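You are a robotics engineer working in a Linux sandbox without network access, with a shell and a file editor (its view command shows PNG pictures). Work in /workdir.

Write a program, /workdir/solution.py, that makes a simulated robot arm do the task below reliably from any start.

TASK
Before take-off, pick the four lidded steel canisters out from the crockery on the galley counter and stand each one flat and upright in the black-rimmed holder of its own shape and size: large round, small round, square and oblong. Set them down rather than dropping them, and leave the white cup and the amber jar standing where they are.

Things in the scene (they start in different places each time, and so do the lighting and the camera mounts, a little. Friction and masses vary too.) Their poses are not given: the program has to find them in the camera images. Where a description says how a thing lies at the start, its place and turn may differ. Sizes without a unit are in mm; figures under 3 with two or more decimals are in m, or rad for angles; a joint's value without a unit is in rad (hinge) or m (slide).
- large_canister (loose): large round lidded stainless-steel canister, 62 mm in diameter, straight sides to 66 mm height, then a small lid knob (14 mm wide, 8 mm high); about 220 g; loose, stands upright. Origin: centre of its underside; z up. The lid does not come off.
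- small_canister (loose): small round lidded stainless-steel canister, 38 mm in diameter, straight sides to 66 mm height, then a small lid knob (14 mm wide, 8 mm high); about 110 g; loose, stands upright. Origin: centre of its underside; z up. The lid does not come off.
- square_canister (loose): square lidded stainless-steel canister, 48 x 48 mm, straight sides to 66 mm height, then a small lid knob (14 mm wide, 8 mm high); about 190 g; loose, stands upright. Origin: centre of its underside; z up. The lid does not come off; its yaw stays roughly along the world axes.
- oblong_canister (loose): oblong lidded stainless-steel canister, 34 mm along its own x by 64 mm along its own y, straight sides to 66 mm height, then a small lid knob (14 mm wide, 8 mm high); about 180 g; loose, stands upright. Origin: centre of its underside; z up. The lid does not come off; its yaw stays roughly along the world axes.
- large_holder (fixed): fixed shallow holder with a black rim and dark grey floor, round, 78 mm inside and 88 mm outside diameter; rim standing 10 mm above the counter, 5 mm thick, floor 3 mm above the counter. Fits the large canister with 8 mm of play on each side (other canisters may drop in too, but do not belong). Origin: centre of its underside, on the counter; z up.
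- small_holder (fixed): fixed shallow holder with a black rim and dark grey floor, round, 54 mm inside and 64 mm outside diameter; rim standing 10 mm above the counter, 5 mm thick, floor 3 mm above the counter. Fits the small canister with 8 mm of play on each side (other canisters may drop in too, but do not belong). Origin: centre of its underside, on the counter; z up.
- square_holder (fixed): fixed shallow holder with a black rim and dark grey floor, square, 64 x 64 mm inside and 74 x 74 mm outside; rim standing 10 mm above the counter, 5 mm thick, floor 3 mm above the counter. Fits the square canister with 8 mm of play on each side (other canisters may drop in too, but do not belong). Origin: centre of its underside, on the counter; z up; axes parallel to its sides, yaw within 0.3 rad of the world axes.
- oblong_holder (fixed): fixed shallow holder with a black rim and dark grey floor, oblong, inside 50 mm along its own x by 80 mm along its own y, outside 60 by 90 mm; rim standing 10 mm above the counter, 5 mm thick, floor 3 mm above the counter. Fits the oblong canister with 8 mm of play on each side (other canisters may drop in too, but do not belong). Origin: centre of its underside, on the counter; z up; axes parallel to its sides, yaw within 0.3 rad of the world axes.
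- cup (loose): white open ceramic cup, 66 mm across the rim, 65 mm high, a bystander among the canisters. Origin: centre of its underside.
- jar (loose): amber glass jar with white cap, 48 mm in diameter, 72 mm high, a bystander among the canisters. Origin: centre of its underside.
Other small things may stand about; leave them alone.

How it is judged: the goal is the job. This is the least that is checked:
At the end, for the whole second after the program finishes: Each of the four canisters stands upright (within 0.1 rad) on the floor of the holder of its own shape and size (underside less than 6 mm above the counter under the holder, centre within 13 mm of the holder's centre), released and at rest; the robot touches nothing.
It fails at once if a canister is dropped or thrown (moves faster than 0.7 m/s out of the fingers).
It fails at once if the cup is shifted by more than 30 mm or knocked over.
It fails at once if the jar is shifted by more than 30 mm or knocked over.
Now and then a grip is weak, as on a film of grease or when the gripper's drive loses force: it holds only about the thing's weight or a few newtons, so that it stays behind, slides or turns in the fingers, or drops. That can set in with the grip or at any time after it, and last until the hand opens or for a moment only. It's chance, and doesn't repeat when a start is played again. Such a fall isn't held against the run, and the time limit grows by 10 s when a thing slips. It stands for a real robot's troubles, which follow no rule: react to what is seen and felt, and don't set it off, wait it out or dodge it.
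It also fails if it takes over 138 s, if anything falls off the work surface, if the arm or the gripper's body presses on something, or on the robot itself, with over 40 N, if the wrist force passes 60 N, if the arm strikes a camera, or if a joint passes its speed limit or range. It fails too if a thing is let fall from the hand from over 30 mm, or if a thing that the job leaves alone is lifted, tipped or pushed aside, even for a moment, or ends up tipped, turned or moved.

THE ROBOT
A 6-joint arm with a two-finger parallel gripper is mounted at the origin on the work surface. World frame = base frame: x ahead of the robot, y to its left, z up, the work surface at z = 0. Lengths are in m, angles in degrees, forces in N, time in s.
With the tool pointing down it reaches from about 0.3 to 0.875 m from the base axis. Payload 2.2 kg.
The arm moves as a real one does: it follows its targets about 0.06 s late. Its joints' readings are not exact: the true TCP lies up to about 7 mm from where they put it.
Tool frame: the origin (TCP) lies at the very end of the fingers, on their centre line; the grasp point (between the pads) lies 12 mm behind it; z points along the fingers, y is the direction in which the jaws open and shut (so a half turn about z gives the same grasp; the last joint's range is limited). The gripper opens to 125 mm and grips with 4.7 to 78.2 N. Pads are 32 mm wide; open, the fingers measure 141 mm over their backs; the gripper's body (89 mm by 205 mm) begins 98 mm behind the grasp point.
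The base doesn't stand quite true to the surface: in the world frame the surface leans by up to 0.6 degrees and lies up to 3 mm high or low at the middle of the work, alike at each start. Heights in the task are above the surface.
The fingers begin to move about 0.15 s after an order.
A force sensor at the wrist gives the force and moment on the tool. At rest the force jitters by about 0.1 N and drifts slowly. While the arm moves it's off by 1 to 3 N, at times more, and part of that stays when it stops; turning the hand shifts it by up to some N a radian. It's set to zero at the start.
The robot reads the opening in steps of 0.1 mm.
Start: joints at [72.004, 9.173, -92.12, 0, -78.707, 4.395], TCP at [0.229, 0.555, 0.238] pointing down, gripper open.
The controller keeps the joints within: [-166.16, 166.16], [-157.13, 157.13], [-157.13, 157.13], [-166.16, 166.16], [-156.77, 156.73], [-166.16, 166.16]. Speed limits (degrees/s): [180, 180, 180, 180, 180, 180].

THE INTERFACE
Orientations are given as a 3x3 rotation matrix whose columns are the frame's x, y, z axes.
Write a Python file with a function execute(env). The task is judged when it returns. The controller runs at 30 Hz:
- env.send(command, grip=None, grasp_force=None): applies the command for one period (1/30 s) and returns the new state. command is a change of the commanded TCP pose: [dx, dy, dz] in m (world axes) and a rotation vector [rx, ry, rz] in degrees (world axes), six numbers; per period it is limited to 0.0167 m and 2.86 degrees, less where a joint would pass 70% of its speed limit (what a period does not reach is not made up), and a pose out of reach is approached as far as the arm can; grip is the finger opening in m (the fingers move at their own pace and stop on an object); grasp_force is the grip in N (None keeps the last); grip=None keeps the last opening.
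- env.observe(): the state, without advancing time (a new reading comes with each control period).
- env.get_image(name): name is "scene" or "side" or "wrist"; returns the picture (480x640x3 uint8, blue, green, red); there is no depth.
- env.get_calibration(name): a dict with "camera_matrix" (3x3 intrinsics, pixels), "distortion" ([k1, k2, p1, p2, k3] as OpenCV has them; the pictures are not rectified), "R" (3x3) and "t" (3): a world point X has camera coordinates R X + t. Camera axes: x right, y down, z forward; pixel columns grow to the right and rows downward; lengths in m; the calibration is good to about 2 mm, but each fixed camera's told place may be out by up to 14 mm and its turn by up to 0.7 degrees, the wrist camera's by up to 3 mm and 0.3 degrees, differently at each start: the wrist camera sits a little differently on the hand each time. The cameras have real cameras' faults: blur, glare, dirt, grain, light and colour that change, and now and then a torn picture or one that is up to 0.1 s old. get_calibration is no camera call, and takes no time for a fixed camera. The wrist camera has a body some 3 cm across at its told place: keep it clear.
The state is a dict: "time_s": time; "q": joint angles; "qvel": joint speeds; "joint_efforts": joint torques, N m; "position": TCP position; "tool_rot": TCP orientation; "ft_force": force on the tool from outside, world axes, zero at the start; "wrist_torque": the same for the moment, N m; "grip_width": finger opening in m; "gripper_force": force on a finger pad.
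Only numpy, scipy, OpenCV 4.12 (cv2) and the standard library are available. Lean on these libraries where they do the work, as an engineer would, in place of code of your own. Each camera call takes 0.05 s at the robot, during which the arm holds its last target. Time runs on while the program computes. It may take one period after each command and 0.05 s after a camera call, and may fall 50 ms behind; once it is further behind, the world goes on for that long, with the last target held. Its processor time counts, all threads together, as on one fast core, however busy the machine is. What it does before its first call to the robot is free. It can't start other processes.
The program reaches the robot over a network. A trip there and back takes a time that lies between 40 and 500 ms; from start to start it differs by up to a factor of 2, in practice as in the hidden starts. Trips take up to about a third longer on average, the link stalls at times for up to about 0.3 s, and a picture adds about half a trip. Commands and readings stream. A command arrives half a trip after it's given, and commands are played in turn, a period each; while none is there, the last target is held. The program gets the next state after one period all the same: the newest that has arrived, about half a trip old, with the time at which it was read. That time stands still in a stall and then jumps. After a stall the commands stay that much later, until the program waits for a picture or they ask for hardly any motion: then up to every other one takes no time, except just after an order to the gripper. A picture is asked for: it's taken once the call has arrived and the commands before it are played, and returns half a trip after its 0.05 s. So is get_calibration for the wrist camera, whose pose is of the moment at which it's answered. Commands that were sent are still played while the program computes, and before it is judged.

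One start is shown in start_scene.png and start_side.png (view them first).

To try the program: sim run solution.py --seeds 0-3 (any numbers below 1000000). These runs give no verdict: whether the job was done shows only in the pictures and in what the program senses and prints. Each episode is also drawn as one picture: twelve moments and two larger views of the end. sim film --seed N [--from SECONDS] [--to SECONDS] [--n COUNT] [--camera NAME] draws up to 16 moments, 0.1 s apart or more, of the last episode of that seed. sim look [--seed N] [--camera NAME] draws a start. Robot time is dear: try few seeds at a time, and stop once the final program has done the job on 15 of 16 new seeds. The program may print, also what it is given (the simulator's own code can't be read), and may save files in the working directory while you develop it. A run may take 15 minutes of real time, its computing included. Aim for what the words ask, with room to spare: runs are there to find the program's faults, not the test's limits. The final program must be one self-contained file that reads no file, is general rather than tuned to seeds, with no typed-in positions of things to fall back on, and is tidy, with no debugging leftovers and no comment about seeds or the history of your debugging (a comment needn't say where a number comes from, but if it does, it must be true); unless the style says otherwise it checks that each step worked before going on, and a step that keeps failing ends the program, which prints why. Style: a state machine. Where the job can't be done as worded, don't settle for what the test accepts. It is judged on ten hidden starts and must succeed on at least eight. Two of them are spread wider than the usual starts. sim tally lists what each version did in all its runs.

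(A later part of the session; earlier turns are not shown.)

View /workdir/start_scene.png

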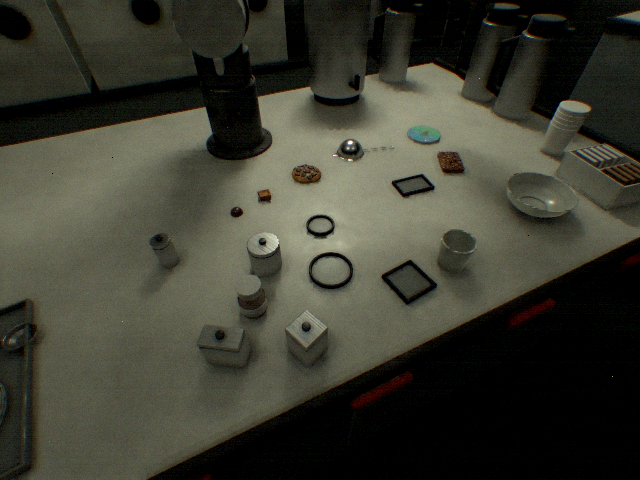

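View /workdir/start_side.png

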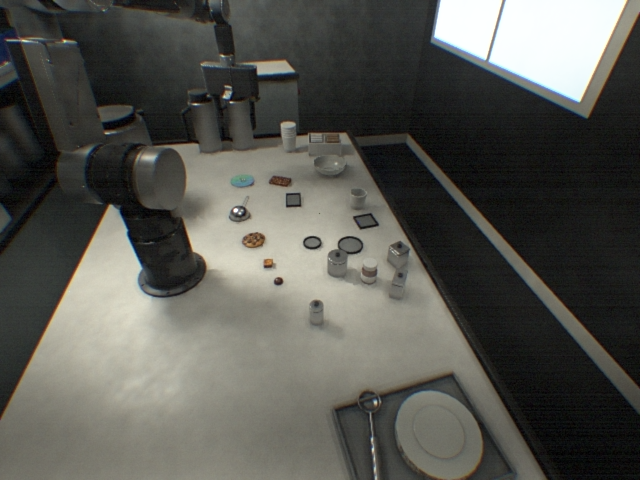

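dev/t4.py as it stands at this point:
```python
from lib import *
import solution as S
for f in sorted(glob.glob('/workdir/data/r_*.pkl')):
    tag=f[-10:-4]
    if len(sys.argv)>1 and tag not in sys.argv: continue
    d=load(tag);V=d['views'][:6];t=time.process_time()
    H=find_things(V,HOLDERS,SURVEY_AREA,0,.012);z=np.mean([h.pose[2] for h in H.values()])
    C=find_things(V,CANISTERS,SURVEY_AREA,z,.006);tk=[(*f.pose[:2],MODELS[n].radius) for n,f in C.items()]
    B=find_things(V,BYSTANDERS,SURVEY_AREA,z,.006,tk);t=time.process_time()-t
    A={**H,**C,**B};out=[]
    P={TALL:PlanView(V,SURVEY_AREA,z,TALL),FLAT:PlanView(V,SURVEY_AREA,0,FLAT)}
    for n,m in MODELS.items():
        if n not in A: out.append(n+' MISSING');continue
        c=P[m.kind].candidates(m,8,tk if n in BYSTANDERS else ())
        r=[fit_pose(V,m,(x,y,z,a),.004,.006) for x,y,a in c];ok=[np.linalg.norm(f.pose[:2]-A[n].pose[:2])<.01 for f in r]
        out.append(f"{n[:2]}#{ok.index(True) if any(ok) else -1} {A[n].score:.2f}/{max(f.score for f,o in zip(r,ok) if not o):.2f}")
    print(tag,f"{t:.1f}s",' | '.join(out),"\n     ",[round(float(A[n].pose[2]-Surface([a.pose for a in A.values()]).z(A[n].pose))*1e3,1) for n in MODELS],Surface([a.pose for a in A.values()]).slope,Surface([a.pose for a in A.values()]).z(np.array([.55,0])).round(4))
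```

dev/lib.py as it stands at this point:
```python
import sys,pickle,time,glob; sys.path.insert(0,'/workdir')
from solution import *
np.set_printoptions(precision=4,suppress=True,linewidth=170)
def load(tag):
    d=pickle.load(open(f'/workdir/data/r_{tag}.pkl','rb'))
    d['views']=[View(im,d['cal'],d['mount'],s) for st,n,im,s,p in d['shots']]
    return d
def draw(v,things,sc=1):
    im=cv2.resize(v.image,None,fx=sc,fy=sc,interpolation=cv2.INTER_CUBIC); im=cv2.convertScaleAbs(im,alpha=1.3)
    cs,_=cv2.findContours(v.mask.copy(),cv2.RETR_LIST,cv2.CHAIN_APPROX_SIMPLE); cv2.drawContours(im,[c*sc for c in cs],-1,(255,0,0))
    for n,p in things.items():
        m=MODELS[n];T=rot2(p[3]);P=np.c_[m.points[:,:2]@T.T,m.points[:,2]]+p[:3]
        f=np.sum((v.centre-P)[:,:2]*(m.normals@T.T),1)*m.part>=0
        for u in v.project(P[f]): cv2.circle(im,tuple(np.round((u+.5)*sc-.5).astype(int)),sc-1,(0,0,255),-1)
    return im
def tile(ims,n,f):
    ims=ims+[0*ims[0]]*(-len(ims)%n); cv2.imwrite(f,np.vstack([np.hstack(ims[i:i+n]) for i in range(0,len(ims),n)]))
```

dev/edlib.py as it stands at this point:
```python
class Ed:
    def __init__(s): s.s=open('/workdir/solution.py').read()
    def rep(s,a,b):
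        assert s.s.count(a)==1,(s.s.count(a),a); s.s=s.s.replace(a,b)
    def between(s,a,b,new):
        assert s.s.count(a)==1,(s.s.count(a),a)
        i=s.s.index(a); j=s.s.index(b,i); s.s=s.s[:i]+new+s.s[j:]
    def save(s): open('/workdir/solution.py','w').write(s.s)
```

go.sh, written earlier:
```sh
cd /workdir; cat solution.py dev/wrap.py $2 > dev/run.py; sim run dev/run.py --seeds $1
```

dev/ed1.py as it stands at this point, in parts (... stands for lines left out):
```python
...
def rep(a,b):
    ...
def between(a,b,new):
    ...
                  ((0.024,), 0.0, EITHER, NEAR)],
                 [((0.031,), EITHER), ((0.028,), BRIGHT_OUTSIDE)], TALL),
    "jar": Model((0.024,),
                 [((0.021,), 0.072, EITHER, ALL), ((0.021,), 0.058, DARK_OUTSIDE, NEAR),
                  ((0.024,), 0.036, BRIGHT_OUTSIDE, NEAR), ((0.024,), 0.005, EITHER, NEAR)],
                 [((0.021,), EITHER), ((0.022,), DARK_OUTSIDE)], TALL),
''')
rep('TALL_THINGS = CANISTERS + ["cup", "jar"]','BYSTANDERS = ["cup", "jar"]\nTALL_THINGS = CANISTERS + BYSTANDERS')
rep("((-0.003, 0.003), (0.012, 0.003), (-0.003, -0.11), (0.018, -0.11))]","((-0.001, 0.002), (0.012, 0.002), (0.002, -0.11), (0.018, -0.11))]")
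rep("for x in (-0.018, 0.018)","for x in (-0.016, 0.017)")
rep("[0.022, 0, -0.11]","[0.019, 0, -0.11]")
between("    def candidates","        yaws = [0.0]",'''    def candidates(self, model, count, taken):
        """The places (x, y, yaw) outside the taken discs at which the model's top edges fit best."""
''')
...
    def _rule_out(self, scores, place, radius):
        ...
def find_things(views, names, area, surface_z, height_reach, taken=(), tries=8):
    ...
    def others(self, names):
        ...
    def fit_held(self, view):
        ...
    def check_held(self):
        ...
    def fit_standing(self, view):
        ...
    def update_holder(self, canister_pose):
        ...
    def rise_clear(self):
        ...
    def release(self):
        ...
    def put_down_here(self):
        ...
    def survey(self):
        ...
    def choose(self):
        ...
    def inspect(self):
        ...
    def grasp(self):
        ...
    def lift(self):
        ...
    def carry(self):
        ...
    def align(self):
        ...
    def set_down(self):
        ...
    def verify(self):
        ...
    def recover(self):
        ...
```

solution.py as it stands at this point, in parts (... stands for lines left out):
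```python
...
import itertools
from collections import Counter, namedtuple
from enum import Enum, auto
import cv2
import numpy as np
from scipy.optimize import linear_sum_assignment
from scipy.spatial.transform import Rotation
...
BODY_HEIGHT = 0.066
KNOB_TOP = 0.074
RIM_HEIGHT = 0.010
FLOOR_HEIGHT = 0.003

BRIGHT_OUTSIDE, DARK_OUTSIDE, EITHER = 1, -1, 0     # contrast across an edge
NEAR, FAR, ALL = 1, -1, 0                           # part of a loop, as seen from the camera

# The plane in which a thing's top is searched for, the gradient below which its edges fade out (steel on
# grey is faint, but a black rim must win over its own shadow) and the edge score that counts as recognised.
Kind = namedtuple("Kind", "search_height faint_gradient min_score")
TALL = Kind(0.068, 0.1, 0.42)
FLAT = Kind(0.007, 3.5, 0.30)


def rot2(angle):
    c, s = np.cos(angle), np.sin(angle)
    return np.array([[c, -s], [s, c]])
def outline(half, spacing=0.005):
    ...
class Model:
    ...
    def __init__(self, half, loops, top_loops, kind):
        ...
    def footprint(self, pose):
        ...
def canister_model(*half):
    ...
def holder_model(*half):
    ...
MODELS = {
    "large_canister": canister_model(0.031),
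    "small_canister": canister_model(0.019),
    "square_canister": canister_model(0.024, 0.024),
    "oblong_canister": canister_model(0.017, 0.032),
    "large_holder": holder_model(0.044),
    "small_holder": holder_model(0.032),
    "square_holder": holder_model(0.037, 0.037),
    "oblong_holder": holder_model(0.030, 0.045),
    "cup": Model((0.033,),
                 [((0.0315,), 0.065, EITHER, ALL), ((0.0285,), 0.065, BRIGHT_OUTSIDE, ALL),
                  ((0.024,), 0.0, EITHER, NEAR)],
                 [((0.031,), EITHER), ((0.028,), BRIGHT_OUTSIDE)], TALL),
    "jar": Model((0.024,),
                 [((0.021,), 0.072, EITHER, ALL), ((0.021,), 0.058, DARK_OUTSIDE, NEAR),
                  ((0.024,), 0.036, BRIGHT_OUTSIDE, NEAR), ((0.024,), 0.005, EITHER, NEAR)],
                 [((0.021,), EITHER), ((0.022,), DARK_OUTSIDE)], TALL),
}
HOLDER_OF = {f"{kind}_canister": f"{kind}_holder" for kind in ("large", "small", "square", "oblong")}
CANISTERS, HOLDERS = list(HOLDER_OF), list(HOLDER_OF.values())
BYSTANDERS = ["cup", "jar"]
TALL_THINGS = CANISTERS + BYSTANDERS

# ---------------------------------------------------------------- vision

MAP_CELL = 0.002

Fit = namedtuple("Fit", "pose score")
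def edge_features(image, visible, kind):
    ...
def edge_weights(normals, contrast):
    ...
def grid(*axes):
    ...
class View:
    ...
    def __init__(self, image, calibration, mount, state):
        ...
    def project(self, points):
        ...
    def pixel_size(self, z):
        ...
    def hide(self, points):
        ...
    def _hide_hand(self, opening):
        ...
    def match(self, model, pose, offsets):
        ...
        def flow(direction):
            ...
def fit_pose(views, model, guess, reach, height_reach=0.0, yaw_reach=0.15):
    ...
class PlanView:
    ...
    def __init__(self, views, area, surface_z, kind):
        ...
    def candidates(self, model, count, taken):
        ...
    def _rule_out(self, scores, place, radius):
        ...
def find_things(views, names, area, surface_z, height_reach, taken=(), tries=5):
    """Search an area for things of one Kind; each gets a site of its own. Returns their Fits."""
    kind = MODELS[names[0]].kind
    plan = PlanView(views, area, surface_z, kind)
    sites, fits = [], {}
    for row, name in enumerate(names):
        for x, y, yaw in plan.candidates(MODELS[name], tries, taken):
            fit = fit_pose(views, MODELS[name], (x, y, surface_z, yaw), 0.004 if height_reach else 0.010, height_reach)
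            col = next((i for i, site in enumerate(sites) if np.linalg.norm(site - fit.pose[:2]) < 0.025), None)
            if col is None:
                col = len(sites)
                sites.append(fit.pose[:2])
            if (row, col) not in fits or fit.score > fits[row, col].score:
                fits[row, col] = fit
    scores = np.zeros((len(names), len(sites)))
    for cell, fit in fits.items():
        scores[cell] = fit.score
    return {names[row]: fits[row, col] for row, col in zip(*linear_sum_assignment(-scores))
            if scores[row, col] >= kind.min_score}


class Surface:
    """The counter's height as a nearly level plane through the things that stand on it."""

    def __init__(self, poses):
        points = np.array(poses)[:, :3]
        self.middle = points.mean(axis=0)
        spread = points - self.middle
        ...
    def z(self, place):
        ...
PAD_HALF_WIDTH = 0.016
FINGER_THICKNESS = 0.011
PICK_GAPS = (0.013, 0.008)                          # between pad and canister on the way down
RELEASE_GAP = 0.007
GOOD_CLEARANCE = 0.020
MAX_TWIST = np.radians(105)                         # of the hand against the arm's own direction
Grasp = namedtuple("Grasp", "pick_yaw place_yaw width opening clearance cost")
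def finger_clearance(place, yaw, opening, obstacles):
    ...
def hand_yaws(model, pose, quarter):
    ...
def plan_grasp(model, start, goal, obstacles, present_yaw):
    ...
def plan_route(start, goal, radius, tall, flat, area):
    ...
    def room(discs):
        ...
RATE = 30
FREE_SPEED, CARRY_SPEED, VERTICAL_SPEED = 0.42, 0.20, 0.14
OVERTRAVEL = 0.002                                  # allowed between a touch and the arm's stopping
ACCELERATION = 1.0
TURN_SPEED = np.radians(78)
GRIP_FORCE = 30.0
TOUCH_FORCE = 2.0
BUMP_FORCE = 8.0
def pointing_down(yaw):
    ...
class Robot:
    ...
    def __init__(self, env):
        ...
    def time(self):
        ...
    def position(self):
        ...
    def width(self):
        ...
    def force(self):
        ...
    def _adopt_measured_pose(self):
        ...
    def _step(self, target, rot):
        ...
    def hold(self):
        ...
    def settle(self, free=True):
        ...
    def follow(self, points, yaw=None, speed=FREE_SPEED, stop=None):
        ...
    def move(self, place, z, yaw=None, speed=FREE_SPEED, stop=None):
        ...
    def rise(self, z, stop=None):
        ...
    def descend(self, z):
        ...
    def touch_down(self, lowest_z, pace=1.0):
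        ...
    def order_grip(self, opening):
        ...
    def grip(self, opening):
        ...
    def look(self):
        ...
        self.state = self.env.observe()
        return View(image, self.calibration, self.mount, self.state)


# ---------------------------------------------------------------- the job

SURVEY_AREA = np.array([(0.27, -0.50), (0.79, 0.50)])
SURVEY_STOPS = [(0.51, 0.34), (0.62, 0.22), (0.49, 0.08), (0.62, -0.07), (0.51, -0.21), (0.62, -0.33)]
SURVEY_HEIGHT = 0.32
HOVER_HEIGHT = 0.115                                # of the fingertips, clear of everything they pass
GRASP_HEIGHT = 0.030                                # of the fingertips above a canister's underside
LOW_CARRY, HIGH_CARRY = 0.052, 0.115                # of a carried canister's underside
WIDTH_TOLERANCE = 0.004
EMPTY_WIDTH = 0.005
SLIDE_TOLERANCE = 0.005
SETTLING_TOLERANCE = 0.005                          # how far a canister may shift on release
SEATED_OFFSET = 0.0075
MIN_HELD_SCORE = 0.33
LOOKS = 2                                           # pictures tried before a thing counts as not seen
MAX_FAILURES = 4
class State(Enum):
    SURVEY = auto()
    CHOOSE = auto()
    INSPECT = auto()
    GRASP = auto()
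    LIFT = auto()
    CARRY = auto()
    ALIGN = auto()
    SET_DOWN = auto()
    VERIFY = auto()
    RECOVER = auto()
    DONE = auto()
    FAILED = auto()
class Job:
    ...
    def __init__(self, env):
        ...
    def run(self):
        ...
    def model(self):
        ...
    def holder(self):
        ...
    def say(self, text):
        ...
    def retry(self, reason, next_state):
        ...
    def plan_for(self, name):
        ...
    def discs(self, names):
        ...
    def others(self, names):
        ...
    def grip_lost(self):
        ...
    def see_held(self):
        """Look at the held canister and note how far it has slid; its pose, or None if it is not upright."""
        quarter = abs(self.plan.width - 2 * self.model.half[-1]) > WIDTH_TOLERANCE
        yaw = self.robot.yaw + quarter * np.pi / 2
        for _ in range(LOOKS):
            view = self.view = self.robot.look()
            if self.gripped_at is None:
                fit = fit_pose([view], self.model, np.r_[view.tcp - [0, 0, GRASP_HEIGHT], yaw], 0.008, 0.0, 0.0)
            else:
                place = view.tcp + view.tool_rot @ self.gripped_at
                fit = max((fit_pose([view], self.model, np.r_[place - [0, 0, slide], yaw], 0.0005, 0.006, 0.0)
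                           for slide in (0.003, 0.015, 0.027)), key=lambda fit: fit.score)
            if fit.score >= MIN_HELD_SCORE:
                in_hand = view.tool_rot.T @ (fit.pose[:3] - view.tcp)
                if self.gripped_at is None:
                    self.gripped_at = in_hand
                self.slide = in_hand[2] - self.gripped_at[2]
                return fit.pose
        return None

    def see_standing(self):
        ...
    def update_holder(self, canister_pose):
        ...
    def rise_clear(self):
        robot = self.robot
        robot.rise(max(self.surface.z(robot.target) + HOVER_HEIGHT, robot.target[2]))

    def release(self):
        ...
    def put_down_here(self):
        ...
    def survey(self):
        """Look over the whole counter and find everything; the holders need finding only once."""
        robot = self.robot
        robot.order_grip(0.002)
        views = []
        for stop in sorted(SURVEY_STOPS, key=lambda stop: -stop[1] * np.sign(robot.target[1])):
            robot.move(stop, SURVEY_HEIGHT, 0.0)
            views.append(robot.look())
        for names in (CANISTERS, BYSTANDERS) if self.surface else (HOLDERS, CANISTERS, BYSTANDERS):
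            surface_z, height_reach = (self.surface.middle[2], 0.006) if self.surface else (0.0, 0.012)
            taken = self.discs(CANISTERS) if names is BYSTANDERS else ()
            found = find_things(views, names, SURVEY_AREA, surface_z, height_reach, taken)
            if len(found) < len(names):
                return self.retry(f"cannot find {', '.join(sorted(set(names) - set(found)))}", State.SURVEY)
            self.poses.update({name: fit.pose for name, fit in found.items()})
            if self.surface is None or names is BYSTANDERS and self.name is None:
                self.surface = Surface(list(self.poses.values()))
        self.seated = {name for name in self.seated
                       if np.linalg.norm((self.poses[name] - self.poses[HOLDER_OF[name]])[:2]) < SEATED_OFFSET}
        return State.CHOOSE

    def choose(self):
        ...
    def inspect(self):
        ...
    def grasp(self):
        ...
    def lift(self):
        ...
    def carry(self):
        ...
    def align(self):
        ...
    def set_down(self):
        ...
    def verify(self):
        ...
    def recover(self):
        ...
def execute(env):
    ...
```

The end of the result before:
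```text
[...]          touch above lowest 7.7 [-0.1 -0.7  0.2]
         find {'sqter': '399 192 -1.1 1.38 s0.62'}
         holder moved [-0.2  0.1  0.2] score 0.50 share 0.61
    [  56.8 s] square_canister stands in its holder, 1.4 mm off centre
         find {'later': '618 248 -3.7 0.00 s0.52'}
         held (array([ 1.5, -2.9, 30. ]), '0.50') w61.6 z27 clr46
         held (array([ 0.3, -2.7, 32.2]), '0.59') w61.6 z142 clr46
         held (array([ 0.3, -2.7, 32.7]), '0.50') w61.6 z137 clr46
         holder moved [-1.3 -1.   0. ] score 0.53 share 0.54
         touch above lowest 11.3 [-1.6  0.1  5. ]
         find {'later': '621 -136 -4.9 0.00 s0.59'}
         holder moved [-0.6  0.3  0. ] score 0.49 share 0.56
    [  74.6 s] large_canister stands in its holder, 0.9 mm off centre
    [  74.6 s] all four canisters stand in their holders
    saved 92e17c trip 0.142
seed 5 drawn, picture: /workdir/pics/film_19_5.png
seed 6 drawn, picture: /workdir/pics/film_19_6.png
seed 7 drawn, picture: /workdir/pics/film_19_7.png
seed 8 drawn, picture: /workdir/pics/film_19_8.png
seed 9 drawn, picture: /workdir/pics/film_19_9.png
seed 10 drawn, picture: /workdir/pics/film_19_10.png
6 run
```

```bash
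cd /workdir; python3 dev/t4.py 41c7f3 c69565 2>&1 | tail -5; cd dev; python3 -c "
from lib import *
ims=[]
for t in('41c7f3','c69565'):
    d=load(t); ims+=[draw(v,d['poses'])[:410] for v in d['views'][:6]]
tile(ims,3,'../data/a.png')"
```

View /workdir/data/a.png

```text
Traceback (most recent call last):
  File "/workdir/dev/t4.py", line 17, in <module>
    print(tag,f"{t:.1f}s",' | '.join(out),"\n     ",[round(float(A[n].pose[2]-Surface([a.pose for a in A.values()]).z(A[n].pose))*1e3,1) for n in MODELS],Surface([a.pose for a in A.values()]).slope,Surface([a.pose for a in A.values()]).z(np.array([.55,0])).round(4))
                                                                 ~^^^
KeyError: 'cup'
```

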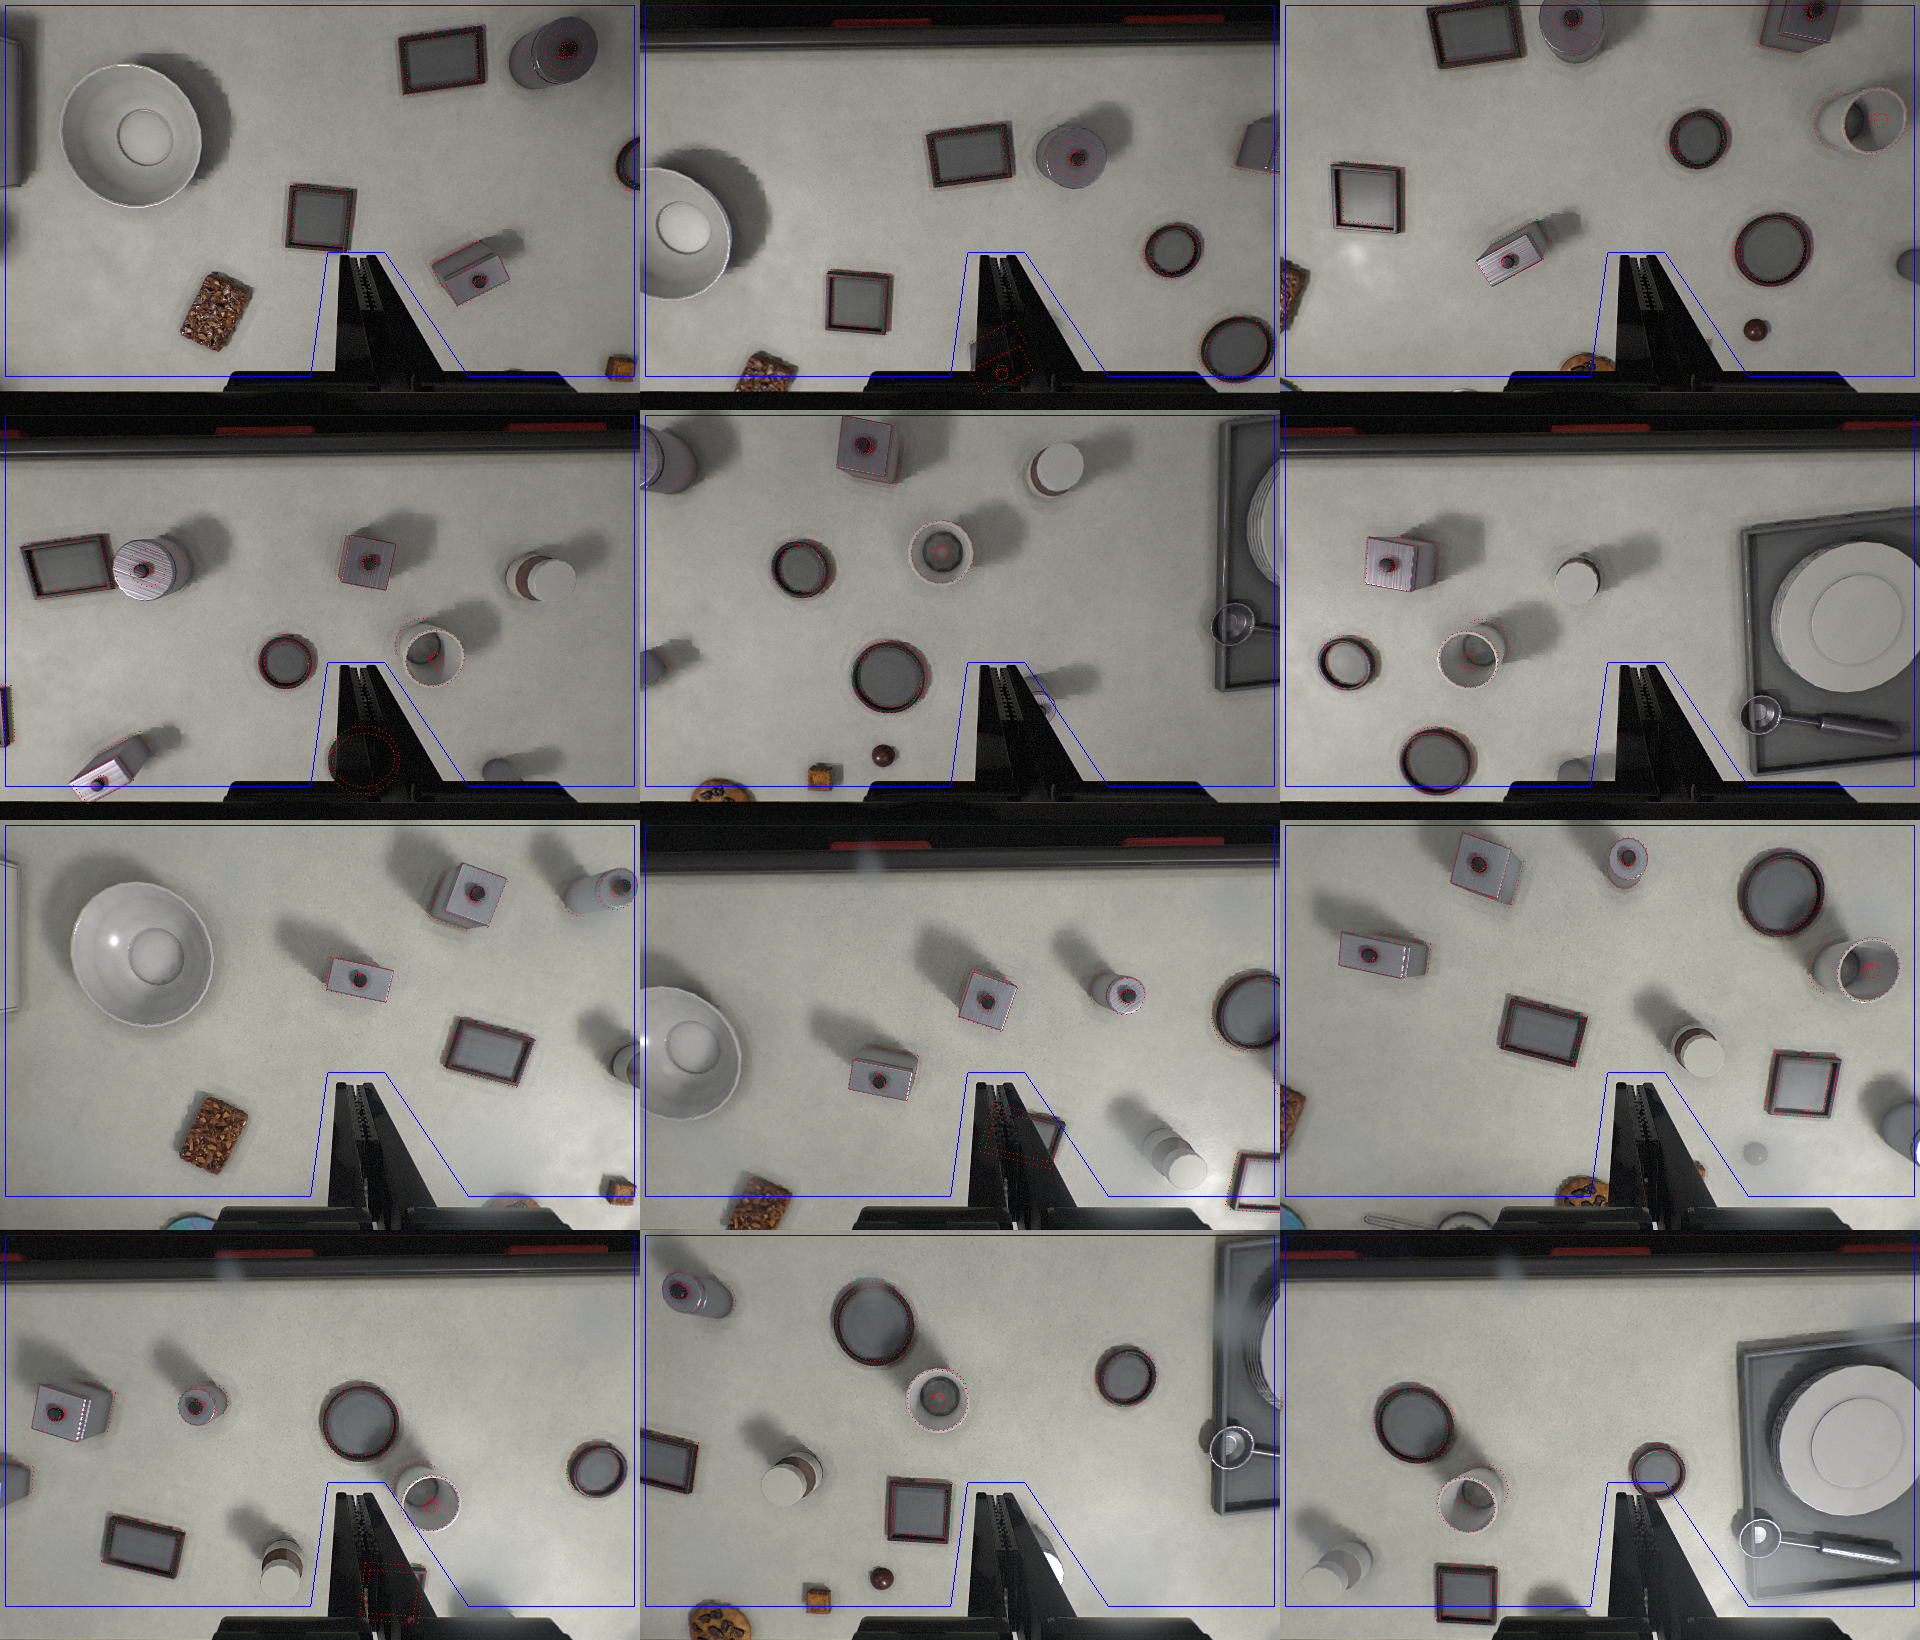

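```bash
cd /workdir/dev; cat > cov.py <<'E'
from lib import *
d=load('41c7f3'); v=d['views'][0]; off=v.centre-v.tcp
def share_map(h):
    v.centre=np.array([0,0,h])+off
    xs=np.arange(-.45,.45,.01);ys=np.arange(-.9,.9,.01);o=outline((.033,))[0];M=np.zeros((len(xs),len(ys)))
    for i,x in enumerate(xs):
        P=np.concatenate([np.array([[x,y] for y in ys])[:,None]+o,np.full((len(ys),len(o),1),.066)],2);u=v.project(P)
        M[i]=v.mask[np.clip(u[...,1],0,479).astype(int),np.clip(u[...,0],0,639).astype(int)].mean(1)
    return M
def cov(M,st):
    c=0
    for x,y in st:
        i=45+33-round(x*100);j=90-44-round(y*100);c=c+(M[i:i+43,j:j+89]>.85)
    return c
for h in(.32,.35):
  M=share_map(h)
  for st in([(0.51, 0.34), (0.62, 0.22), (0.49, 0.08), (0.62, -0.07), (0.51, -0.21), (0.62, -0.33)],
    [(.43,.36),(.62,.33),(.62,.11),(.43,.12),(.43,-.12),(.62,-.11),(.62,-.33),(.43,-.36)],
    [(.45,.38),(.6,.3),(.45,.15),(.6,.1),(.45,-.15),(.6,-.1),(.6,-.3),(.45,-.38)],
    [(.44,.33),(.44,.11),(.44,-.11),(.44,-.33),(.61,-.3),(.61,-.1),(.61,.1),(.61,.3)],
    [(.46,.33),(.46,.11),(.46,-.11),(.46,-.33),(.60,-.3),(.60,-.1),(.60,.1),(.60,.3)]):
    c=cov(M,st);print(h,np.bincount(c.ravel()),np.bincount(c[3:-4,6:-6].ravel()))
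for r in c[::-2]: print(''.join(map(str,r[::-1])))
E
python3 cov.py
```

```text
0.32 [ 239 1017 1235  862  412   62] [127 508 803 860 412  62]
0.32 [  31  533 1634 1031  322  254   22] [   0  142 1166  902  286  254   22]
0.32 [  11  626 1244  963  655  317   11] [  0 232 835 780 597 317  11]
0.32 [  30  574 1333 1088  375  340   87] [  0 177 905 917 346 340  87]
0.32 [  38  609 1202  941  484  398  155] [  0 249 741 784 445 398 155]
0.35 [ 131  844 1219  971  475  187] [ 89 378 720 923 475 187]
0.35 [  14  366 1379 1189  435  355   89] [  0  89 886 991 362 355  89]
0.35 [   0  475 1027 1060  691  479   95] [  0 156 642 819 581 479  95]
0.35 [  14  408 1134 1186  411  487  187] [  0 124 674 957 343 487 187]
0.35 [  18  428 1047 1005  535  506  288] [  0 160 583 785 450 506 288]
11112222222222222222222233333333333333333222333333333333333332222222222222222222211111111
11112222222222222222222233333333333333333322333333333333333333222222222222222222221111111
11122222222222222222222333333333333333333323333333333333333333222222222222222222221111111
11122222222222222222222333333333333333333323333333333333333333222222222222222222221111111
11122222222222222222222333333333333333333333333333333333333333322222222222222222222111111
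11122222222222222222222333333333333333333333333333333333333333322222222222222222222111111
11222222222222222222223333333333333333333343333333333333333333322222222222222222222111111
22344444444444444444445556666666666666555566555666666666666655554444444444444444443322222
22344444444444444444445556666666666666655566555666666666666665554444444444444444444322222
23444444444444433334455566666666666555555666556666666665555665554444444444433334444322222
23444444444433333333344566666666555555544556556666665555555554454444444433333333333322222
23444444443333333333344466666655555555554555656666555555555555445444443333333333333332222
33444444443333333333444455666655555555555555546666555555555555444344443333333333333321222
34444444443333333333444555566655555555555555555666555555555555444334443333333333333321122
34444444443333333333444555556655555555556555565566555555555555544433443333333333333332112
34444444433333333334444555555455555555566555565554555555555555544433323333333333333332111
44444444433322223334445555555445554444566555665554455555444455544433322333333322223332111
22222222211111111111223333333332222222222122333333333222222222212222222222211111111110111
22222221111111111111123333333222222222222212333333322222222222221222222221111111111111011
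22222221111111111111122333333222222222222212233333322222222222221112222221111111111111000
22222221111111111111122233333222222222222212223333322222222222221111222221111111111111000
22222221111111111111122223333222222222222222222333322222222222222111122221111111111111100
```

```bash
cd /workdir/dev; sed -i '/^for h in/,$d' cov.py; cat >> cov.py <<'E'
M=share_map(.35);rng=np.random.default_rng(0)
def cost(st):
    c=cov(M,st); return (np.maximum(3-c,0)**3).sum()+3*(np.maximum(2-c[3:-4,6:-6],0)**2).sum()*4
st=np.array([(.45,.38),(.6,.3),(.45,.15),(.6,.1),(.45,-.15),(.6,-.1),(.6,-.3),(.45,-.38)]);b=cost(st)
for k in range(8000):
    s=st.copy();s[rng.integers(8)]+=rng.normal(0,.03,2).round(2);s=np.clip(s,(.38,-.38),(.62,.38)).round(2)
    if cost(s)<=b: st,b=s,cost(s)
print(sorted(st.tolist(),key=lambda a:-a[1]));c=cov(M,st);print(np.bincount(c.ravel()),np.bincount(c[3:-4,6:-6].ravel()))
for r in c[::-2]: print(''.join(map(str,r[::-1])))
E
python3 cov.py
```

```text
[[0.59, 0.22], [0.59, 0.14], [0.5, 0.12], [0.5, 0.08], [0.43, -0.14], [0.38, -0.16], [0.59, -0.17], [0.59, -0.3]]
[   1   30 1372  942  718  223  287  117  137] [  0   0 723 647 638 223 287 117 137]
22222222222222222222222222222223333333333333444443333333322222222222222222222222222222221
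22222222222222222222222222222223333333333333444444333333332222222222222222222222222222222
22222222222222222222222222222223333333333333444444333333332222222222222222222222222222222
22222222222222222222222222222233333333333334444444333333332222222222222222222222222222222
22222222222222222222222222222233333333333334444444333333332222222222222222222222222222222
22333344444444444444444444444455555555555556666666655555555333322222222222222222222222222
22333344444444444444444444444555555555555566666666655555555433332222222222222222222222222
23333444444444444444444444444555555555555566666666655555555433332222222222222222222222222
23333444444444444444444444445666666666666677777777776666666644443333333333333333333332222
23333444444444444444444444446666666666666777777777776666666654444333333333333333333333222
23333444444444444444443333335655555556666777777777776666666653333222333333222222233333222
33334444444444444443333333334455666666667888888888888777776664444333333333333333333344322
33334444444444444433333333234455566666666888888888888777766665444433332233333333333334332
33334444444444444433333333244555556666667788888888888777766665444433332223333333333333432
33344444444444444433333333344555544455556777888888888877766666444433332222233333333333322
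33344444444444444433333333344544443334445666688888888877766666444433332222223333333333322
33344444444444444333333332443444333333455566668888888877666666544443322222222333333333332
22344444444444444333333333333333223333334444555688888877666666544443322222222223333333332
11222222222222222222222223333333222222222222233334444444443333322332222222222222222222221
11222222222222222222222223333333222222222222223333444443333333332222222222222222222222222
12222222222222222222222223333332222222222222222233334433333332221222122222222222222222222
12222222222222222222222233333332222222222222222223333433332222221111012222222222222222222
```

```bash
cd /workdir/dev; sed -i '/^M=share_map/,$d' cov.py; cat >> cov.py <<'E'
M=share_map(.35)
for st in([(.44,.26),(.59,.25),(.59,.13),(.44,.12),(.43,-.10),(.59,-.15),(.59,-.28),(.43,-.22)],
 [(.44,.24),(.59,.24),(.59,.13),(.44,.10),(.43,-.08),(.59,-.16),(.59,-.28),(.42,-.2)],
 [(.45,.22),(.59,.23),(.59,.13),(.45,.09),(.42,-.08),(.42,-.19),(.59,-.17),(.59,-.29)]):
    c=cov(M,st);print(np.bincount(c.ravel()),np.bincount(c[3:-4,6:-6].ravel()))
for r in c[::-2]: print(''.join(map(str,r[::-1])))
E
python3 cov.py
```

```text
[  10  207 1325  961  690  192  214  156   72] [  2  76 782 719 559 192 214 156  72]
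[   0  160 1429  919  668  193  213  143  102] [  0  41 854 647 579 193 213 143 102]
[   0  132 1465  865  721  183  219  106  136] [  0  28 869 580 651 183 219 106 136]
12222222222222222222222222222223333333333334444433333333332222222222222222222222222222221
12222222222222222222222222222223333333333334444443333333333222222222222222222222222222222
12222222222222222222222222222223333333333334444443333333333222222222222222222222222222222
22222222222222222222222222222233333333333344444443333333333222222222222222222222222222222
22222222222222222222222222222233333333333344444443333333333222222222222222222222222222222
22222222222222222222222222222233333333333344444444333333333322222222222222222222222222222
22222222222222222222222222222333333333333444444444333333333322222222222222222222222222222
33333444444444444444444444444555555555555666666665444444444433222222222222222222222222222
33333444444444444444444444444555555555555666666666544444444443322222222222222222222222222
33333444444444444444445555556666677777778888888888766666666665544444444444444443333333333
33334444444444444444434444446665566666778888888888766666666664433333444443333333333333333
33334444444444444433344444444445666666667888888888776666665555433333332333333333222333333
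33334444444444444333344444434444666666667788888888876666655555443333322233333333222233333
33344444444444444333344444444444566666677778888888876666655555443333322223333333322223333
33344444444444444333344444444444555666677777788888877666655555543333322222233333322222233
33344444444444444333444444444445555566677777778888887666655555544333322222223333322222223
33444444444444443333444444444445555556777777777888887666555555544333222222222333332222222
22334444444444443333443333222334445444455566667778887666555555544333222222222223332222222
11222222222222222222222222222233333333333333344444444222233333332211222222222222221111111
11222222222222222212222222222232233333333333334444333222222222222211111122222222221111111
12222222222222222212222222222232223333333333333433333222222111222211111112222222222111111
12222222222222222222222222222332222233333333333323333322222111112221111111122222222111111
```

```bash
cd /workdir; cat > dev/ed4.py <<'E'
from edlib import *
e=Ed()
e.between("SURVEY_STOPS =","HOVER_HEIGHT",'''SURVEY_STOPS = np.array([(0.45, 0.22), (0.59, 0.23), (0.59, 0.13), (0.45, 0.09),
                         (0.42, -0.08), (0.42, -0.19), (0.59, -0.17), (0.59, -0.29)])
SURVEY_SHIFTS = np.array([(0, 0), (0.02, 0.07), (-0.02, -0.07), (0.03, -0.04)])     # new viewpoints for each try
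SURVEY_HEIGHT = 0.35
''')
e.between("    scores = np.zeros((len(names)","class Surface",'''    margins = np.zeros((len(names), len(sites)))
    for cell, fit in fits.items():
        margins[cell] = max(fit.score - kind.min_score, 0)
    return {names[row]: fits[row, col] for row, col in zip(*linear_sum_assignment(-margins)) if margins[row, col] > 0}


''')
e.rep("TALL = Kind(0.068, 0.1, 0.42)","TALL = Kind(0.068, 0.1, 0.44)")
e.rep('BYSTANDERS = ["cup", "jar"]\nTALL_THINGS = CANISTERS + BYSTANDERS','TALL_THINGS = CANISTERS + ["cup", "jar"]')
e.between("        views = []\n","        self.seated = {name",'''        stops = SURVEY_STOPS + SURVEY_SHIFTS[self.failures[self.name, State.SURVEY]]
        views = []
        for stop in stops if robot.target[1] > 0 else stops[::-1]:
            robot.move(stop, SURVEY_HEIGHT, 0.0)
            views.append(robot.look())
        first = self.name is None
        # The jar's cap is faint, so it is searched for last, away from everything else that is tall.
        for names in ([HOLDERS] if first else []) + [CANISTERS + ["cup"], ["jar"]]:
            surface_z, height_reach = (0.0, 0.012) if names is HOLDERS else (self.surface.middle[2], 0.006)
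            taken = self.discs(CANISTERS + ["cup"]) if "jar" in names else ()
            found = find_things(views, names, SURVEY_AREA, surface_z, height_reach, taken)
            if len(found) < len(names):
                return self.retry(f"cannot find {', '.join(sorted(set(names) - set(found)))}", State.SURVEY)
            self.poses.update({name: fit.pose for name, fit in found.items()})
            if first:
                self.surface = Surface(list(self.poses.values()))
''')
e.rep("yaw], 0.0005, 0.006, 0.0)","yaw], 0.0, 0.006, 0.0)")
e.save()
E
PYTHONPATH=dev python3 dev/ed4.py; mkdir data/old; mv data/r_*.pkl data/old; sh dev/go.sh 5,8,11-14 > data/out.txt; grep -v "holder moved\|find {'..ter': [^,]*}" data/out.txt | sed 's/array//'
```

```text
seed 5: ran (74.16 s, 2.33 s of it while the program computed)
  peaks (forces smoothed over 0.04 s; joint_speed as a share of its limit): {'wrist_N': 10.83, 'joint_speed': 0.34}
  printed:
         find {'lader': '420 -106 -6.0 0.00 s0.67', 'smder': '548 -12 -7.3 0.00 s0.66', 'sqder': '486 363 -2.6 1.47 s0.67', 'obder': '661 229 -9.8 0.12 s0.56'}
         find {'later': '662 124 -5.2 0.00 s0.71', 'smter': '402 -274 -5.8 0.00 s0.71', 'sqter': '667 -100 -6.1 1.38 s0.60', 'obter': '427 194 -1.8 0.50 s0.67', 'cucup': '568 -171 -6.4 0.00 s0.73'}
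         find {'jajar': '648 -287 -11.0 0.00 s0.71'}
         held (([ 1. ,  0.1, 30. ]), '0.64') w37.4 z25 clr87
         held (([ 1. ,  0.1, 30.1]), '0.59') w37.4 z77 clr87
         held (([ 1. ,  0.1, 30.4]), '0.53') w37.4 z75 clr87
         touch above lowest 9.9 [ 0.6 -0.1 -0.7]
    [  28.9 s] small_canister stands in its holder, 1.2 mm off centre
         held (([ 0.7,  0.8, 30. ]), '0.50') w47.9 z22 clr46
         held (([ 0.7,  0.8, 30.1]), '0.48') w47.9 z75 clr46
         held (([ 0.7,  0.8, 30.2]), '0.47') w47.9 z78 clr46
         touch above lowest 5.7 [ 0.3 -0.2 -1.8]
    [  44.7 s] square_canister stands in its holder, 4.6 mm off centre
         held (([ 0.6, -0.3, 30. ]), '0.63') w33.9 z27 clr57
         held (([ 0.6, -0.3, 30. ]), '0.58') w33.9 z79 clr57
         held (([ 0.6, -0.3, 30.5]), '0.55') w33.9 z75 clr57
         touch above lowest 10.5 [ 0.2 -1.  -0.3]
    [  58.4 s] oblong_canister stands in its holder, 1.5 mm off centre
         held (([ 0.6,  0.1, 30. ]), '0.53') w61.6 z24 clr58
         held (([ 0.6,  0.1, 30.2]), '0.57') w61.6 z76 clr58
         held (([ 0.6,  0.1, 30.1]), '0.59') w61.6 z76 clr58
         touch above lowest 6.6 [ 0.5 -1.2 -2. ]
    [  72.7 s] large_canister stands in its holder, 0.3 mm off centre
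    [  72.7 s] all four canisters stand in their holders
    saved 005ab1 trip 0.083
seed 8: ran (75.75 s, 2.38 s of it while the program computed)
  peaks (forces smoothed over 0.04 s; joint_speed as a share of its limit): {'wrist_N': 10.55, 'joint_speed': 0.34}
  printed:
         find {'lader': '618 -98 -4.5 0.00 s0.61', 'smder': '561 -379 -11.3 0.00 s0.66', 'sqder': '403 -141 -4.2 1.51 s0.65', 'obder': '467 165 -1.2 2.88 s0.63'}
         find {'later': '347 -275 -8.3 0.00 s0.73', 'smter': '645 72 -4.0 0.00 s0.71', 'sqter': '639 211 -4.5 1.25 s0.65', 'obter': '556 324 -4.9 2.92 s0.65', 'cucup': '540 -169 -4.5 0.00 s0.70'}
         find {'jajar': '453 -7 -2.7 0.00 s0.65'}
         held (([ 0.5, -1.5, 30. ]), '0.61') w37.4 z26 clr67
         held (([ 0.5, -1.5, 29.8]), '0.59') w37.4 z78 clr67
         held (([ 0.5, -1.5, 30.1]), '0.57') w37.4 z73 clr67
         touch above lowest 10.2 [-0.3  0.7  0.2]
    [  30.7 s] small_canister stands in its holder, 1.9 mm off centre
         held (([ 0.7, -1.1, 30. ]), '0.62') w61.6 z24 clr33
         held (([ 0.7, -1.1, 29.9]), '0.63') w61.6 z76 clr33
         held (([ 0.7, -1.1, 30.4]), '0.61') w61.6 z76 clr33
         touch above lowest 8.6 [-0.2  0.7 -0.5]
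    [  45.8 s] large_canister stands in its holder, 0.6 mm off centre
         held (([ 0.3, -1.8, 30. ]), '0.59') w47.9 z28 clr74
         held (([ 0.3, -1.8, 30.2]), '0.57') w47.9 z79 clr74
         held (([ 0.3, -1.8, 30.1]), '0.50') w47.9 z76 clr74
         touch above lowest 10.9 [ 0.3 -0.1 -2. ]
    [  60.8 s] square_canister stands in its holder, 1.9 mm off centre
         held (([-0., -2., 30.]), '0.59') w33.9 z29 clr130
         held (([-0. , -2. , 30.9]), '0.58') w33.9 z81 clr130
         held (([ 0. , -2. , 30.8]), '0.54') w33.9 z78 clr130
         touch above lowest 10.2 [ 0.8 -0.4 -2.1]
    [  74.2 s] oblong_canister stands in its holder, 0.7 mm off centre
    [  74.2 s] all four canisters stand in their holders
    saved ed7081 trip 0.083
seed 11: ran (76.08 s, 2.42 s of it while the program computed)
  peaks (forces smoothed over 0.04 s; joint_speed as a share of its limit): {'wrist_N': 8.28, 'joint_speed': 0.6}
  printed:
         find {'lader': '567 310 -10.0 0.00 s0.63', 'smder': '682 -195 -6.3 0.00 s0.56', 'sqder': '550 -10 -6.1 1.38 s0.59', 'obder': '452 173 -5.1 2.99 s0.58'}
         find {'later': '367 -371 -5.6 0.00 s0.71', 'smter': '438 64 -3.6 0.00 s0.68', 'sqter': '500 -106 -4.4 0.17 s0.62', 'obter': '680 75 -4.0 0.00 s0.66', 'cucup': '649 -43 -5.6 0.00 s0.68'}
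         find {'jajar': '453 -7 -4.6 0.00 s0.67'}
         held (([ 1.5,  0.5, 30. ]), '0.53') w48.2 z25 clr35
         held (([ 1.5,  0.5, 29.8]), '0.60') w48.2 z77 clr35
         held (([ 1.5,  0.5, 30.7]), '0.56') w48.2 z75 clr35
         touch above lowest 9.3 [-0.4  0.   0.2]
    [  27.1 s] square_canister stands in its holder, 0.2 mm off centre
         held (([ 0.4,  0.3, 30. ]), '0.66') w37.4 z25 clr26
         held (([ 0.4,  0.3, 30.3]), '0.63') w37.4 z139 clr26
         held (([ 0.4,  0.3, 30.3]), '0.57') w37.4 z140 clr26
         touch above lowest 6.3 [-1.2  0.1  5.2]
    [  43.3 s] small_canister stands in its holder, 2.7 mm off centre
         held (([ 1.5,  0.4, 30. ]), '0.52') w61.6 z26 clr202
         held (([ 1.5,  0.4, 30.6]), '0.47') w61.6 z78 clr202
         held (([ 1.5,  0.4, 31.3]), '0.50') w61.6 z75 clr202
         touch above lowest 13.7 [-0.2  0.6 -1.8]
    [  61.4 s] large_canister stands in its holder, 2.8 mm off centre
         held (([ 0.5,  0.5, 30. ]), '0.48') w64.2 z25 clr30
         held (([ 0.5,  0.5, 30.2]), '0.53') w64.2 z77 clr30
         held (([ 0.5,  0.5, 30.5]), '0.52') w64.2 z75 clr30
         touch above lowest 10.2 [ 0.  -0.4 -1.8]
    [  74.6 s] oblong_canister stands in its holder, 1.7 mm off centre
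    [  74.6 s] all four canisters stand in their holders
    saved f5affc trip 0.083
seed 12: ran (81.11 s, 2.38 s of it while the program computed)
  peaks (forces smoothed over 0.04 s; joint_speed as a share of its limit): {'wrist_N': 9.33, 'joint_speed': 0.5}
  printed:
         find {'lader': '659 96 -2.8 0.00 s0.63', 'smder': '668 -84 -6.1 0.00 s0.66', 'sqder': '543 -17 -4.4 0.17 s0.60', 'obder': '519 384 -5.2 0.08 s0.60'}
         find {'later': '537 129 0.3 0.00 s0.68', 'smter': '453 -104 -3.1 0.00 s0.69', 'sqter': '670 -214 -3.9 0.07 s0.64', 'obter': '545 -196 -2.7 2.92 s0.67', 'cucup': '422 239 1.5 0.00 s0.74'}
         find {'jajar': '648 273 -3.8 0.00 s0.76'}
         held (([ 0.4, -0.8, 30. ]), '0.53') w47.9 z27 clr73
         held (([ 0.4, -0.8, 29.9]), '0.47') w47.9 z78 clr73
         held (([ 0.4, -0.8, 30.4]), '0.44') w47.9 z78 clr73
         touch above lowest 9.1 [ 0.3  0.1 -1.5]
    [  31.1 s] square_canister stands in its holder, 1.3 mm off centre
         held (([ 1.5, -1.1, 30. ]), '0.54') w37.4 z29 clr62
         held (([ 1.5, -1.1, 29.9]), '0.49') w37.4 z80 clr62
         held (([ 1.5, -1.1, 30.1]), '0.49') w37.4 z77 clr62
         touch above lowest 10.4 [-0.  -0.3  0.7]
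    [  45.4 s] small_canister stands in its holder, 2.1 mm off centre
         held (([-0.1, -1.1, 30. ]), '0.66') w33.9 z27 clr108
         held (([-0.1, -1.1, 30.1]), '0.69') w33.9 z142 clr108
         held (([-0.1, -1.1, 29.9]), '0.66') w33.9 z143 clr108
         touch above lowest 9.7 [-1.6 -0.9  6. ]
    [  65.7 s] oblong_canister stands in its holder, 1.5 mm off centre
         held (([-1. , -0.8, 30. ]), '0.62') w61.6 z28 clr81
         held (([-1. , -0.8, 31. ]), '0.70') w61.6 z80 clr81
         held (([-1. , -0.8, 31.2]), '0.62') w61.6 z78 clr81
         touch above lowest 9.4 [-0.   0.1 -2.4]
    [  79.7 s] large_canister stands in its holder, 0.5 mm off centre
    [  79.7 s] all four canisters stand in their holders
    saved d64b29 trip 0.15
seed 13: ran (78.18 s, 2.29 s of it while the program computed)
  peaks (forces smoothed over 0.04 s; joint_speed as a share of its limit): {'wrist_N': 7.85, 'joint_speed': 0.57}
  printed:
         find {'lader': '601 -280 -8.8 0.00 s0.63', 'smder': '495 185 -3.2 0.00 s0.69', 'sqder': '458 -259 -8.4 1.31 s0.59', 'obder': '544 89 -4.5 0.28 s0.59'}
         find {'later': '456 -11 -2.2 0.00 s0.71', 'smter': '652 -189 -4.6 0.00 s0.66', 'sqter': '506 -121 -2.2 0.31 s0.66', 'obter': '601 -30 -3.0 0.29 s0.68', 'cucup': '640 294 -2.1 0.00 s0.72'}
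         find {'jajar': '449 257 -1.9 0.00 s0.70'}
         held (([ 0.5,  1.2, 30. ]), '0.68') w37.4 z26 clr22
         held (([ 0.5,  1.2, 30.2]), '0.66') w37.4 z140 clr22
         held (([ 0.5,  1.2, 30.4]), '0.50') w37.4 z143 clr22
         touch above lowest 8.4 [-0.6 -0.4  5.4]
    [  33.0 s] small_canister stands in its holder, 1.4 mm off centre
         held (([ 0.3,  1.3, 30. ]), '0.59') w61.6 z27 clr39
         held (([ 0.3,  1.3, 30.5]), '0.59') w61.6 z141 clr39
         held (([ 0.3,  1.3, 30.3]), '0.62') w61.6 z139 clr39
         touch above lowest 9.1 [-0.7  0.2  4.2]
    [  49.4 s] large_canister stands in its holder, 0.9 mm off centre
         held (([-0.9,  1.3, 30. ]), '0.61') w33.9 z26 clr54
         held (([-0.9,  1.3, 30.9]), '0.61') w33.9 z78 clr54
         held (([-0.9,  1.3, 30.6]), '0.59') w33.9 z78 clr54
         touch above lowest 8.2 [ 1.  -0.  -1.9]
    [  63.2 s] oblong_canister stands in its holder, 0.4 mm off centre
         held (([-0.3,  1. , 30. ]), '0.59') w48.0 z26 clr69
         held (([-0.3,  1. , 30.3]), '0.67') w48.0 z77 clr69
         held (([-0.3,  1. , 30.2]), '0.62') w48.0 z76 clr69
         touch above lowest 9.7 [ 0.5 -0.2 -0. ]
    [  76.7 s] square_canister stands in its holder, 0.4 mm off centre
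    [  76.7 s] all four canisters stand in their holders
    saved d5b936 trip 0.125
seed 14: ran (103.74 s, 2.57 s of it while the program computed)
  peaks (forces smoothed over 0.04 s; joint_speed as a share of its limit): {'wrist_N': 13.65, 'joint_speed': 0.49}
  printed:
         find {'lader': '603 -226 -9.2 0.00 s0.62', 'smder': '463 -149 -4.8 0.00 s0.66', 'sqder': '371 -356 -8.4 1.50 s0.66', 'obder': '600 -118 -6.4 0.14 s0.56'}
         find {'later': '580 248 -1.1 0.00 s0.67', 'smter': '462 -19 -2.7 0.00 s0.74', 'sqter': '608 28 -2.4 0.94 s0.68', 'obter': '362 296 0.9 0.14 s0.60', 'cucup': '545 87 -1.1 0.00 s0.75'}
         find {'jajar': '451 140 -0.4 0.00 s0.70'}
         held (([ 1. ,  0.1, 30. ]), '0.61') w37.4 z27 clr59
         held (([ 1. ,  0.1, 30.4]), '0.64') w37.4 z79 clr59
         held (([ 1. ,  0.1, 30.8]), '0.62') w37.4 z76 clr59
         touch above lowest 9.9 [ 0.2 -0.3 -0.5]
    [  30.0 s] small_canister stands in its holder, 0.7 mm off centre
         held (([-0.4, -0.2, 30. ]), '0.65') w47.9 z27 clr38
         held (([-0.4, -0.2, 30.3]), '0.66') w47.9 z79 clr38
         held (([-0.4, -0.2, 30.5]), '0.65') w47.9 z73 clr38
         touch above lowest 12.2 [ 0.3 -0.5 -2.1]
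    [  46.9 s] square_canister stands in its holder, 1.9 mm off centre
         held (([ 0.7, -0.3, 30. ]), '0.48') w61.6 z31 clr74
         held (([ 0.7, -0.3, 30.7]), '0.48') w61.6 z145 clr74
         held (([ 0.7, -0.3, 30.3]), '0.47') w61.6 z138 clr74
         touch above lowest 14.2 [-1.3  0.1  4.4]
    [  66.3 s] large_canister stands in its holder, 1.9 mm off centre
         held (([ 1.9, -0.4, 30. ]), '0.51') w63.9 z33 clr28
         held (([ 1.9, -0.4, 36.3]), '0.55') w63.9 z84 clr28
    [  73.8 s] LIFT failed: oblong_canister slides in the fingers
         touch above lowest 10.6 [ 0.4 -0.1 -0. ]
         held (([ 1.4, -0.5, 30. ]), '0.54') w64.0 z33 clr28
    [  85.4 s] LIFT failed: oblong_canister slipped out of the fingers
         held (([ 1.8, -0.5, 30. ]), '0.56') w63.9 z33 clr28
         held (([ 1.8, -0.5, 30.1]), '0.55') w63.9 z84 clr28
         held (([ 1.8, -0.5, 29.7]), '0.51') w63.9 z76 clr28
         touch above lowest 14.5 [ 0.1 -0.5 -2. ]
    [ 102.2 s] oblong_canister stands in its holder, 3.2 mm off centre
    [ 102.2 s] all four canisters stand in their holders
    saved 82c179 trip 0.142
seed 5 drawn, picture: /workdir/pics/film_25_5.png
seed 8 drawn, picture: /workdir/pics/film_25_8.png
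seed 11 drawn, picture: /workdir/pics/film_25_11.png
seed 12 drawn, picture: /workdir/pics/film_25_12.png
seed 13 drawn, picture: /workdir/pics/film_25_13.png
seed 14 drawn, picture: /workdir/pics/film_25_14.png
6 run
```

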